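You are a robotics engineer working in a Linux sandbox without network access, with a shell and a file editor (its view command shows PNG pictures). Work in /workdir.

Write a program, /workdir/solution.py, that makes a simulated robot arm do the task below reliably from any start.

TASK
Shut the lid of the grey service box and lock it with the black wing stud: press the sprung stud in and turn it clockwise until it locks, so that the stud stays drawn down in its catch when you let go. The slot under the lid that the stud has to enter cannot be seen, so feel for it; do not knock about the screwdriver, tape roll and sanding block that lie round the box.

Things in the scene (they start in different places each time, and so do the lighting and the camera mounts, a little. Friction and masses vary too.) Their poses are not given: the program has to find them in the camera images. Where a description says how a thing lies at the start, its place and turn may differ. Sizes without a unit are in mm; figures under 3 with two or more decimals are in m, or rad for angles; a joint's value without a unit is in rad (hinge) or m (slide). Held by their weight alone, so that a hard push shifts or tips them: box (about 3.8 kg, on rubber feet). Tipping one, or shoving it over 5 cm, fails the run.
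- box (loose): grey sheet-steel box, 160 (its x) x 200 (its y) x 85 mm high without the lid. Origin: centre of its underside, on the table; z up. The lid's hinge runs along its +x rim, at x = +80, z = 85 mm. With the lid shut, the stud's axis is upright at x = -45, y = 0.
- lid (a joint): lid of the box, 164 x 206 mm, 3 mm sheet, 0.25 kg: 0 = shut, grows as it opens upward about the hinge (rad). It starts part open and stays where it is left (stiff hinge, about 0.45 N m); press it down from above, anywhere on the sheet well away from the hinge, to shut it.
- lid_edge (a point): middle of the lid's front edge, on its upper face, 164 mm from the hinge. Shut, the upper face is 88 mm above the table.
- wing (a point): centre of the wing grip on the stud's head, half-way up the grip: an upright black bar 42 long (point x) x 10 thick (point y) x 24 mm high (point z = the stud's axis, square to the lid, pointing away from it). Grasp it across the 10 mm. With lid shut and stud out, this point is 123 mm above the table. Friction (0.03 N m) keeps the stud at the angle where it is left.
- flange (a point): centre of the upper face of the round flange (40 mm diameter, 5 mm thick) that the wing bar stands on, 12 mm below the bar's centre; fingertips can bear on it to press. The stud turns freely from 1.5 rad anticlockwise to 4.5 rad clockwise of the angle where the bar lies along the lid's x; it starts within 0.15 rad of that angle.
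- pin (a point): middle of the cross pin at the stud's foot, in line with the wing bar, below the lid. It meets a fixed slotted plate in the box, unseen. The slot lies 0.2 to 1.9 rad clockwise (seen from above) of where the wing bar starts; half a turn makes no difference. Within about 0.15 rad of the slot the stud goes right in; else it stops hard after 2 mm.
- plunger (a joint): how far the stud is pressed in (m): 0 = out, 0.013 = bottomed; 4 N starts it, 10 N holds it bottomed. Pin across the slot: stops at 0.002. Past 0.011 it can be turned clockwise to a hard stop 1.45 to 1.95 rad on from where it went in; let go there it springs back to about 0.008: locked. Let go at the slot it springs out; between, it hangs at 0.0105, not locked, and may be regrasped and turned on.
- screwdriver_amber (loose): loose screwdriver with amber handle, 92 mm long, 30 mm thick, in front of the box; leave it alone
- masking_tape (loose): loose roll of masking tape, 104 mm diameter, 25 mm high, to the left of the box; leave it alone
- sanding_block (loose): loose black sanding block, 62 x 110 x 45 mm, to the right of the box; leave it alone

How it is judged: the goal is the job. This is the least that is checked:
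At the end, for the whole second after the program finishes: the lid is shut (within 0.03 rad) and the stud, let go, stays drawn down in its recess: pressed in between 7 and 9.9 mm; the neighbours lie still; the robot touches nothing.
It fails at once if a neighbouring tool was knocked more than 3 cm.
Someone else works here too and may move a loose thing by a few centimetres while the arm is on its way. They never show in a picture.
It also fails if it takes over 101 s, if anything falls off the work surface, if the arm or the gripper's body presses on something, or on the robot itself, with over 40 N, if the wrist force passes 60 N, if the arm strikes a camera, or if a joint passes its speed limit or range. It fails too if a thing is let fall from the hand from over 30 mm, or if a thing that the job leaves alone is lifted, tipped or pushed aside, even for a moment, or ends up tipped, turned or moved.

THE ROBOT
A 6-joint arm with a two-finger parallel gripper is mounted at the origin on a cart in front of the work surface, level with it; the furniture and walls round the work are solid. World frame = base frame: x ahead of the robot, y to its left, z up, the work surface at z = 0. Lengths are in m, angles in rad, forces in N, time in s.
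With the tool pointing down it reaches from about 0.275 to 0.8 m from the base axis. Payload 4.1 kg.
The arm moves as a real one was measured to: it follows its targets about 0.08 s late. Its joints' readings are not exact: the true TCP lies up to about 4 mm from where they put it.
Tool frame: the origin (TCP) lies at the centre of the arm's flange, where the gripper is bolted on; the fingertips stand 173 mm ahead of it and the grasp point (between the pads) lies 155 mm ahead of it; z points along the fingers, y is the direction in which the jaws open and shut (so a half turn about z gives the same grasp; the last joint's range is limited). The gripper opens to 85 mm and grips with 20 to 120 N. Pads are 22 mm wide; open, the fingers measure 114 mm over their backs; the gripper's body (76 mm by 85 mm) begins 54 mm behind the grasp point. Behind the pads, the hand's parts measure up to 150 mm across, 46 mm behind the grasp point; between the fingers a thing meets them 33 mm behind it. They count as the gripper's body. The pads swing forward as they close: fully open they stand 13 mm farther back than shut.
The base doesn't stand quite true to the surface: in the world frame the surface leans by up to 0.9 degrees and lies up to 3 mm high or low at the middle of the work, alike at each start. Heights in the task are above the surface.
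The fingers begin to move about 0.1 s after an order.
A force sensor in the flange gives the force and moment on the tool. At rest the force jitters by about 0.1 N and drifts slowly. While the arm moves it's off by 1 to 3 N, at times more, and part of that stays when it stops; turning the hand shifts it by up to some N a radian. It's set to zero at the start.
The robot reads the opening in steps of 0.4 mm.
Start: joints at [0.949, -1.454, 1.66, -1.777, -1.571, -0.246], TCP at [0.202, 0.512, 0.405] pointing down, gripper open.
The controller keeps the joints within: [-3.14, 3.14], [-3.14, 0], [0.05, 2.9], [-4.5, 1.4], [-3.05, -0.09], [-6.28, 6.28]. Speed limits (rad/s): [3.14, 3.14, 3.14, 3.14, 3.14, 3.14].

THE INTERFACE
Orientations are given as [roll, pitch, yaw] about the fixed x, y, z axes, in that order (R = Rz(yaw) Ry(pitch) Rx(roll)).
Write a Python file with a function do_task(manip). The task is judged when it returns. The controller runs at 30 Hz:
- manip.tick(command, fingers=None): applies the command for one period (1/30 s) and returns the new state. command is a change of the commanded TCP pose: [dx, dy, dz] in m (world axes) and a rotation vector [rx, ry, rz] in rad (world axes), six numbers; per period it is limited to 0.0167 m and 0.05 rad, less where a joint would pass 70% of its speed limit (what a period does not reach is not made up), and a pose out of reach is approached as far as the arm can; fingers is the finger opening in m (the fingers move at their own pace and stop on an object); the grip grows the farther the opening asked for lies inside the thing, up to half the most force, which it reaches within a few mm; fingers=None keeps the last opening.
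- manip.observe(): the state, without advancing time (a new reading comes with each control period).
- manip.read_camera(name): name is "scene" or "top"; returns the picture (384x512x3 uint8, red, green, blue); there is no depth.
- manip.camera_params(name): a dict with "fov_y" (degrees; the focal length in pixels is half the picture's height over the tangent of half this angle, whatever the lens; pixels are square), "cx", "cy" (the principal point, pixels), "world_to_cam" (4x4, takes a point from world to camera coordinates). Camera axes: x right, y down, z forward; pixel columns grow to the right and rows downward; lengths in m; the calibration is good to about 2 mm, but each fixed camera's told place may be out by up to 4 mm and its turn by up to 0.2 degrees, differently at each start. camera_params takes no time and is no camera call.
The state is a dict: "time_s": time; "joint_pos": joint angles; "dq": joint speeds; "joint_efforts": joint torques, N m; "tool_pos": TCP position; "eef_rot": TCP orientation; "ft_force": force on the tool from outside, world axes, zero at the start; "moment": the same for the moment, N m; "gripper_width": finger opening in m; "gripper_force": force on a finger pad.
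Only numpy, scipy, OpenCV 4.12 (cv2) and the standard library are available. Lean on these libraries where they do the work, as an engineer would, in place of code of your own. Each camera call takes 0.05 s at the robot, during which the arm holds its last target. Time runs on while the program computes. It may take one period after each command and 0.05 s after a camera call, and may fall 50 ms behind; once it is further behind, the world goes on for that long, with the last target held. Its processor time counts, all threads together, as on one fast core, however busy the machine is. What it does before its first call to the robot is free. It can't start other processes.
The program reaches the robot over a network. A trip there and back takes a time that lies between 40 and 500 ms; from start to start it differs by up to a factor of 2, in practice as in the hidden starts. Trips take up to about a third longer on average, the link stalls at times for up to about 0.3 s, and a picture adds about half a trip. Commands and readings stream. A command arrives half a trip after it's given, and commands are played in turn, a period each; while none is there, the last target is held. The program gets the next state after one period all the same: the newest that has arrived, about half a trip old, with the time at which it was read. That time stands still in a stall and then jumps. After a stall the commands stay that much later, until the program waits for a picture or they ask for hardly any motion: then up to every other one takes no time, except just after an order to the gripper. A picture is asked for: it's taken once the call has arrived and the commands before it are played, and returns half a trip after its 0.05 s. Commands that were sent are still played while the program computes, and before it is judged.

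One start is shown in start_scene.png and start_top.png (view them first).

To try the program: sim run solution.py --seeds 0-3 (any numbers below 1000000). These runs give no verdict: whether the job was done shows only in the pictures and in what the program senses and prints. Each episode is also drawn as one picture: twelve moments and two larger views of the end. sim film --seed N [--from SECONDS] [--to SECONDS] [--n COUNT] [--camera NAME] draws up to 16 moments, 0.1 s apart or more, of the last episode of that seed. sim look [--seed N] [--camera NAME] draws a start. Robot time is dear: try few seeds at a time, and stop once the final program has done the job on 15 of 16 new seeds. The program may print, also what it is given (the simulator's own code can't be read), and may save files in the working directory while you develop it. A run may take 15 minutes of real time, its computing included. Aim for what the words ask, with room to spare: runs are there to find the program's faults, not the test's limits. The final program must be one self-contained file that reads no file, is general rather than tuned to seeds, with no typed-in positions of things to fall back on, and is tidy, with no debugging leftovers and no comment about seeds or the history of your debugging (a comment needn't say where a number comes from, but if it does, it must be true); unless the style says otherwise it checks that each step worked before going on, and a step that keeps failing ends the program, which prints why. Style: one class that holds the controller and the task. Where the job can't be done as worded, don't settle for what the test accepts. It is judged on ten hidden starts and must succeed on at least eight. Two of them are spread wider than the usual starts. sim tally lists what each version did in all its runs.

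View /workdir/start_scene.png

View /workdir/start_top.png

```bash
cd /workdir; ls -la; sim --help; sim run --help; sim look --help; sim film --help; nproc; python3 -V
```

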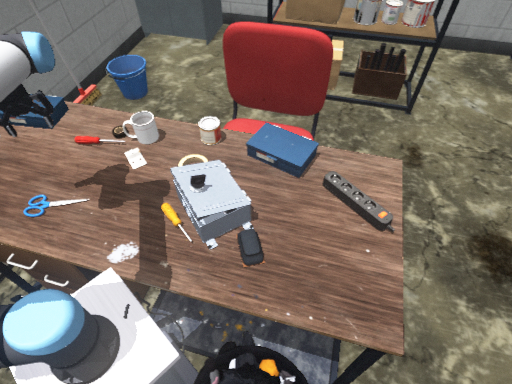

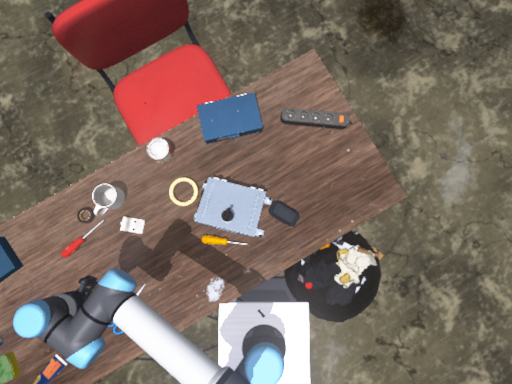

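```text
total 644
drwxr-xr-x  3 agent agent   4096 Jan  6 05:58 .
drwxr-xr-x 23 root  root    4096 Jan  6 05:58 ..
drwxr-xr-x  2 agent agent   4096 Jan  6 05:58 pics
-rw-r--r--  1 agent agent 342760 Jan  1  1970 start_scene.png
-rw-r--r--  1 agent agent 302671 Jan  1  1970 start_top.png
usage: sim [-h] {run,look,film,tally} ...

positional arguments:
  {run,look,film,tally}

options:
  -h, --help            show this help message and exit
usage: sim run [-h] [--seeds SEEDS] [--film] program

positional arguments:
  program

options:
  -h, --help     show this help message and exit
  --seeds SEEDS
  --film
usage: sim look [-h] [--seed SEED] [--camera CAMERA]

options:
  -h, --help       show this help message and exit
  --seed SEED
  --camera CAMERA
usage: sim film [-h] [--seed SEED] [--from START] [--to STOP] [--n N]
                [--camera CAMERA]

options:
  -h, --help       show this help message and exit
  --seed SEED
  --from START
  --to STOP
  --n N
  --camera CAMERA
4
Python 3.13.15
```

```bash
cd /workdir; ls pics; python3 -c "
import cv2,numpy as np
a=cv2.imread('start_scene.png')[140:280,150:290];b=cv2.imread('start_top.png')[140:280,160:300]
cv2.imwrite('z.png',np.hstack([cv2.resize(x,None,fx=6,fy=6,interpolation=cv2.INTER_CUBIC) for x in (a,b)]))"; time sim look --seed 1; sim look --seed 2 --camera top; ls pics; sim tally; pip list 2>/dev/null
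```

View /workdir/z.png

```text
picture: /workdir/pics/look_1.png
picture: /workdir/pics/look_2.png
look_1.png
look_2.png
no runs yet

real	0m8.653s
user	0m0.031s
sys	0m0.004s
```

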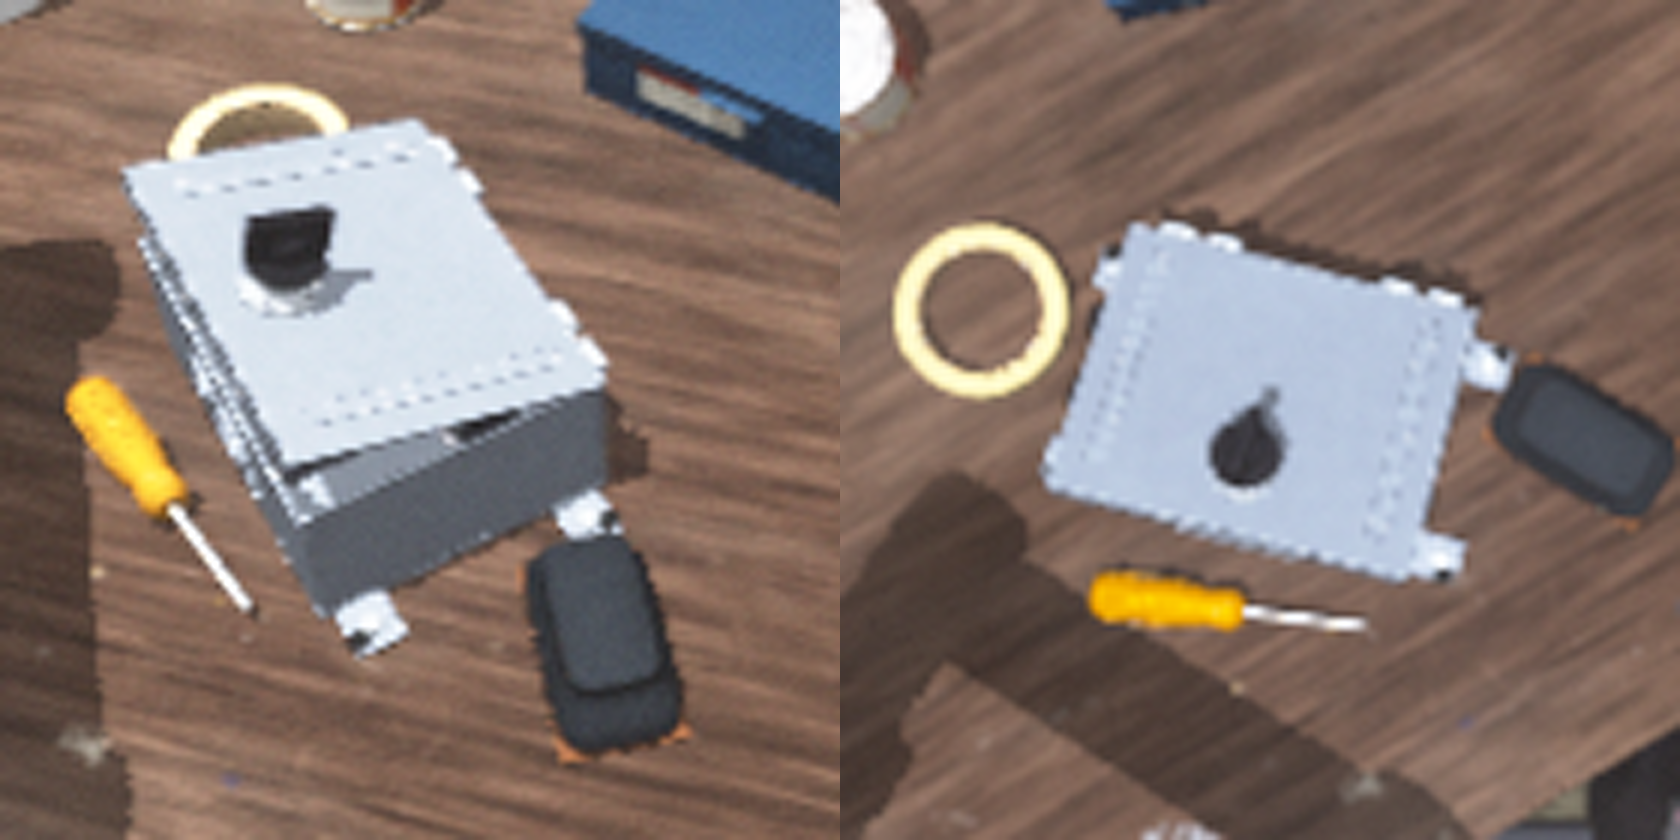

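View /workdir/pics/look_1.png

View /workdir/pics/look_2.png

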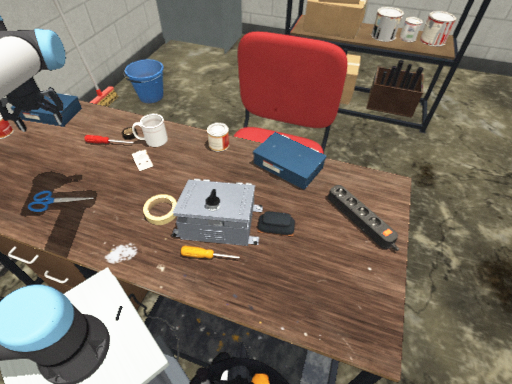

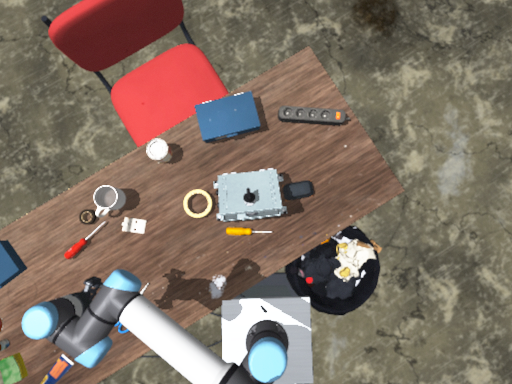

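```bash
cd /workdir; mkdir -p data; cat > grab.py <<'E'
import numpy as np, pickle, os, time
def do_task(m):
    d={}
    s=m.observe(); print(s)
    for n in ("scene","top"):
        d[n]=[m.read_camera(n) for _ in range(2)]
        d[n+"_p"]=m.camera_params(n)
        print(d[n+"_p"], m.observe()["time_s"])
    pickle.dump(d,open("data/g_%d.pkl"%time.time_ns(),"wb"))
    ts=[m.tick([0]*6)["time_s"] for _ in range(10)]
    print(np.round(ts,3))
E
time sim run grab.py --seeds 0-5; ls data pics
```

```text
seed 0: ran (2.99 s)
  peaks (forces smoothed over 0.04 s; joint_speed as a share of its limit): {'wrist_N': 0.02, 'joint_speed': 0.0}
  printed:
    {'time_s': 0.0, 'joint_pos': array([ 0.948864, -1.453512,  1.660056, -1.777284, -1.5708  , -0.24618 ]), 'dq': array([ 8.92407291e-04, -5.48571761e-04, -2.53847904e-03, -1.23639278e-03,
           -1.96000143e-03, -7.43712368e-06]), 'joint_efforts': array([ 1.92956986e-01, -2.81235112e+01, -2.26454742e+01, -2.51059270e+00,
            4.44566701e-03,  2.44536373e-03]), 'tool_pos': array([0.20185033, 0.5115875 , 0.40468384]), 'eef_rot': array([-3.14158249e+00,  5.55237299e-05,  1.19504400e+00]), 'ft_force': array([0., 0., 0.]), 'moment': array([-4.12336059e-05, -5.80170008e-04,  3.50950871e-04]), 'gripper_force': 0.0, 'gripper_width': 0.085568}
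    {'fov_y': 60.545078961478666, 'cx': 249.85277135079417, 'cy': 192.31051481098868, 'world_to_cam': array([[ 0.76360527, -0.64543738, -0.01782078, -0.39249888],
           [-0.49816974, -0.57136808, -0.65220045,  0.34180934],
           [ 0.41077232,  0.50690147, -0.75783705,  0.78750566],
           [ 0.        ,  0.        ,  0.        ,  1.        ]])} 0.5417
    {'fov_y': 51.72474842906046, 'cx': 256.9079743205794, 'cy': 189.9535603231531, 'world_to_cam': array([[ 4.07373901e-03, -9.99991532e-01,  5.84114710e-04,
             2.98960153e-02],
           [-9.93246993e-01, -4.11398965e-03, -1.15946047e-01,
             5.57157795e-01],
           [ 1.15947468e-01, -1.07836244e-04, -9.93255341e-01,
             1.37713668e+00],
           [ 0.00000000e+00,  0.00000000e+00,  0.00000000e+00,
             1.00000000e+00]])} 1.1667
    [1.208 1.242 1.258 1.308 1.325 1.375 1.383 1.417 1.475 1.492]
seed 1: ran (2.85 s)
  peaks (forces smoothed over 0.04 s; joint_speed as a share of its limit): {'wrist_N': 0.02, 'joint_speed': 0.0}
  printed:
    {'time_s': 0.0, 'joint_pos': array([ 0.948912, -1.453488,  1.660008, -1.77732 , -1.570788, -0.246084]), 'dq': array([-0.0008096 ,  0.00065122, -0.00217547, -0.00031448,  0.00277615,
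            0.0021401 ]), 'joint_efforts': array([ 1.94280087e-01, -2.81315120e+01, -2.26424544e+01, -2.50968660e+00,
            1.11878957e-02,  5.68659954e-03]), 'tool_pos': array([0.20183532, 0.51161257, 0.40469786]), 'eef_rot': array([-3.14158547e+00, -5.59101776e-06,  1.19499600e+00]), 'ft_force': array([0., 0., 0.]), 'moment': array([0.0067245 , 0.00448274, 0.00253387]), 'gripper_force': 0.0, 'gripper_width': 0.085568}
    {'fov_y': 60.545078961478666, 'cx': 249.85277135079417, 'cy': 192.31051481098868, 'world_to_cam': array([[ 0.76459796, -0.6445061 ,  0.00135585, -0.40802374],
           [-0.48305304, -0.57445123, -0.66080674,  0.36588823],
           [ 0.42667285,  0.50459654, -0.75055487,  0.76623487],
           [ 0.        ,  0.        ,  0.        ,  1.        ]])} 0.475
    {'fov_y': 51.72474842906046, 'cx': 256.9079743205794, 'cy': 189.9535603231531, 'world_to_cam': array([[-0.019359  , -0.99980154,  0.00470159,  0.02183335],
           [-0.99563731,  0.01884863, -0.09138426,  0.52438095],
           [ 0.09127751, -0.00645018, -0.99580461,  1.38753613],
           [ 0.        ,  0.        ,  0.        ,  1.        ]])} 1.025
    [1.075 1.108 1.142 1.175 1.208 1.242 1.275 1.308 1.342 1.367]
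seed 2: ran (2.76 s)
  peaks (forces smoothed over 0.04 s; joint_speed as a share of its limit): {'wrist_N': 0.02, 'joint_speed': 0.0}
  printed:
    {'time_s': 0.0, 'joint_pos': array([ 0.94896 , -1.453476,  1.660032, -1.777296, -1.570836, -0.246048]), 'dq': array([-0.00111652, -0.00088545,  0.00149141,  0.00067597,  0.00158356,
           -0.0018172 ]), 'joint_efforts': array([ 1.92978905e-01, -2.81368902e+01, -2.26457126e+01, -2.51071433e+00,
            4.99929443e-03, -4.39019644e-03]), 'tool_pos': array([0.20181243, 0.51161634, 0.40467745]), 'eef_rot': array([3.14156789e+00, 6.42936953e-05, 1.19500800e+00]), 'ft_force': array([0., 0., 0.]), 'moment': array([-0.00010323,  0.00097692,  0.00073669]), 'gripper_force': 0.0, 'gripper_width': 0.085568}
    {'fov_y': 60.545078961478666, 'cx': 249.85277135079417, 'cy': 192.31051481098868, 'world_to_cam': array([[ 0.7707457 , -0.63710814,  0.00665448, -0.40777616],
           [-0.48068234, -0.58830049, -0.65026689,  0.33369505],
           [ 0.41820516,  0.49799172, -0.7596767 ,  0.79451996],
           [ 0.        ,  0.        ,  0.        ,  1.        ]])} 0.4583
    {'fov_y': 51.72474842906046, 'cx': 256.9079743205794, 'cy': 189.9535603231531, 'world_to_cam': array([[-0.02895891, -0.99955571, -0.00705489,  0.03556558],
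           [-0.99332641,  0.02956528, -0.11148336,  0.53959218],
           [ 0.11164241,  0.00377937, -0.99374126,  1.40444816],
           [ 0.        ,  0.        ,  0.        ,  1.        ]])} 0.975
    [1.    1.033 1.075 1.108 1.133 1.175 1.208 1.242 1.275 1.308]
seed 3: ran (2.78 s)
  peaks (forces smoothed over 0.04 s; joint_speed as a share of its limit): {'wrist_N': 0.02, 'joint_speed': 0.0}
  printed:
    {'time_s': 0.0, 'joint_pos': array([ 0.948924, -1.453488,  1.659996, -1.777296, -1.57074 , -0.246096]), 'dq': array([-0.00152185,  0.00144709,  0.00019562,  0.00116591, -0.00039399,
           -0.00123921]), 'joint_efforts': array([ 1.87872273e-01, -2.81459262e+01, -2.26470872e+01, -2.50386921e+00,
            7.87845887e-03, -8.70152402e-04]), 'tool_pos': array([0.20182514, 0.51161759, 0.40470126]), 'eef_rot': array([-3.14153600e+00, -5.64638669e-06,  1.19502000e+00]), 'ft_force': array([0., 0., 0.]), 'moment': array([-0.00529383,  0.00082916,  0.00403562]), 'gripper_force': 0.0, 'gripper_width': 0.085568}
    {'fov_y': 60.545078961478666, 'cx': 249.85277135079417, 'cy': 192.31051481098868, 'world_to_cam': array([[ 0.79762675, -0.60274883,  0.02203217, -0.40889996],
           [-0.44168221, -0.6085805 , -0.65920148,  0.33969412],
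           [ 0.41074127,  0.51606551, -0.75164353,  0.79098036],
           [ 0.        ,  0.        ,  0.        ,  1.        ]])} 0.45
    {'fov_y': 51.72474842906046, 'cx': 256.9079743205794, 'cy': 189.9535603231531, 'world_to_cam': array([[-0.01251512, -0.99990119, -0.00640248,  0.02798915],
           [-0.99501912,  0.01308678, -0.09882153,  0.53702366],
           [ 0.09889556,  0.00513383, -0.99508458,  1.40515325],
           [ 0.        ,  0.        ,  0.        ,  1.        ]])} 0.9917
    [1.017 1.058 1.092 1.117 1.15  1.192 1.225 1.258 1.283 1.317]
seed 4: ran (3.29 s)
  peaks (forces smoothed over 0.04 s; joint_speed as a share of its limit): {'wrist_N': 0.02, 'joint_speed': 0.0}
  printed:
    {'time_s': 0.0, 'joint_pos': array([ 0.948912, -1.453476,  1.66002 , -1.777272, -1.570776, -0.246108]), 'dq': array([-0.00060735,  0.00080018, -0.0007738 , -0.00131067, -0.00104376,
            0.00057802]), 'joint_efforts': array([ 1.91914851e-01, -2.81416242e+01, -2.26471145e+01, -2.50829477e+00,
           -4.57224710e-04, -3.33398207e-03]), 'tool_pos': array([0.20183197, 0.51160996, 0.40468085]), 'eef_rot': array([-3.14155629e+00,  6.13157312e-05,  1.19502000e+00]), 'ft_force': array([0., 0., 0.]), 'moment': array([ 0.00093908, -0.0017564 ,  0.00821908]), 'gripper_force': 0.0, 'gripper_width': 0.085568}
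    {'fov_y': 60.545078961478666, 'cx': 249.85277135079417, 'cy': 192.31051481098868, 'world_to_cam': array([[ 0.76339243, -0.64590236,  0.00649198, -0.40796195],
           [-0.49622921, -0.59286842, -0.63424254,  0.35061169],
           [ 0.41350764,  0.48095444, -0.77310689,  0.79194961],
           [ 0.        ,  0.        ,  0.        ,  1.        ]])} 0.6583
    {'fov_y': 51.72474842906046, 'cx': 256.9079743205794, 'cy': 189.9535603231531, 'world_to_cam': array([[-0.03152999, -0.99949561,  0.00379283,  0.02651177],
           [-0.9925283 ,  0.03086224, -0.11804701,  0.56254485],
           [ 0.11787041, -0.00748651, -0.99300076,  1.3702976 ],
           [ 0.        ,  0.        ,  0.        ,  1.        ]])} 1.4083
    [1.467 1.5   1.533 1.567 1.583 1.617 1.667 1.692 1.717 1.733]
seed 5: ran (3.03 s)
  peaks (forces smoothed over 0.04 s; joint_speed as a share of its limit): {'wrist_N': 0.02, 'joint_speed': 0.0}
  printed:
    {'time_s': 0.0, 'joint_pos': array([ 0.948924, -1.453524,  1.660008, -1.777356, -1.570776, -0.246156]), 'dq': array([ 3.30434945e-04,  2.81489284e-03, -1.27365063e-03, -2.40878826e-03,
            8.50779301e-04, -4.61351060e-05]), 'joint_efforts': array([ 1.92518363e-01, -2.81528067e+01, -2.26532257e+01, -2.50548260e+00,
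           -2.09479732e-03,  2.84537859e-03]), 'tool_pos': array([0.20182523, 0.51161154, 0.40472066]), 'eef_rot': array([-3.14159138e+00, -7.83453188e-05,  1.19508000e+00]), 'ft_force': array([0., 0., 0.]), 'moment': array([-0.00790997, -0.00278202, -0.00067483]), 'gripper_force': 0.0, 'gripper_width': 0.085568}
    {'fov_y': 60.545078961478666, 'cx': 249.85277135079417, 'cy': 192.31051481098868, 'world_to_cam': array([[ 0.74640792, -0.66546374, -0.00576478, -0.39578881],
           [-0.4944148 , -0.54871335, -0.67414217,  0.38833137],
           [ 0.44545396,  0.50603525, -0.73857911,  0.75198188],
           [ 0.        ,  0.        ,  0.        ,  1.        ]])} 0.5583
    {'fov_y': 51.72474842906046, 'cx': 256.9079743205794, 'cy': 189.9535603231531, 'world_to_cam': array([[-1.84583313e-02, -9.99829618e-01,  1.56429211e-04,
             2.65223510e-02],
           [-9.92200389e-01,  1.82981931e-02, -1.23302733e-01,
             5.47578818e-01],
           [ 1.23278863e-01, -2.43117183e-03, -9.92369090e-01,
             1.39944240e+00],
           [ 0.00000000e+00,  0.00000000e+00,  0.00000000e+00,
             1.00000000e+00]])} 1.1833
    [1.225 1.242 1.3   1.333 1.358 1.392 1.433 1.458 1.492 1.525]
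seed 0 drawn, picture: /workdir/pics/film_6_0.png
seed 1 drawn, picture: /workdir/pics/film_6_1.png
seed 2 drawn, picture: /workdir/pics/film_6_2.png
seed 3 drawn, picture: /workdir/pics/film_6_3.png
seed 4 drawn, picture: /workdir/pics/film_6_4.png
seed 5 drawn, picture: /workdir/pics/film_6_5.png
6 run
data:
g_1799215192630820192.pkl
g_1799215192638641965.pkl
g_1799215197346378709.pkl
g_1799215197600605088.pkl
g_1799215207884524661.pkl
g_1799215207998313285.pkl

pics:
film_6_0.png
film_6_1.png
film_6_2.png
film_6_3.png
film_6_4.png
film_6_5.png
look_1.png
look_2.png

real	1m11.906s
user	0m0.037s
sys	0m0.005s
```

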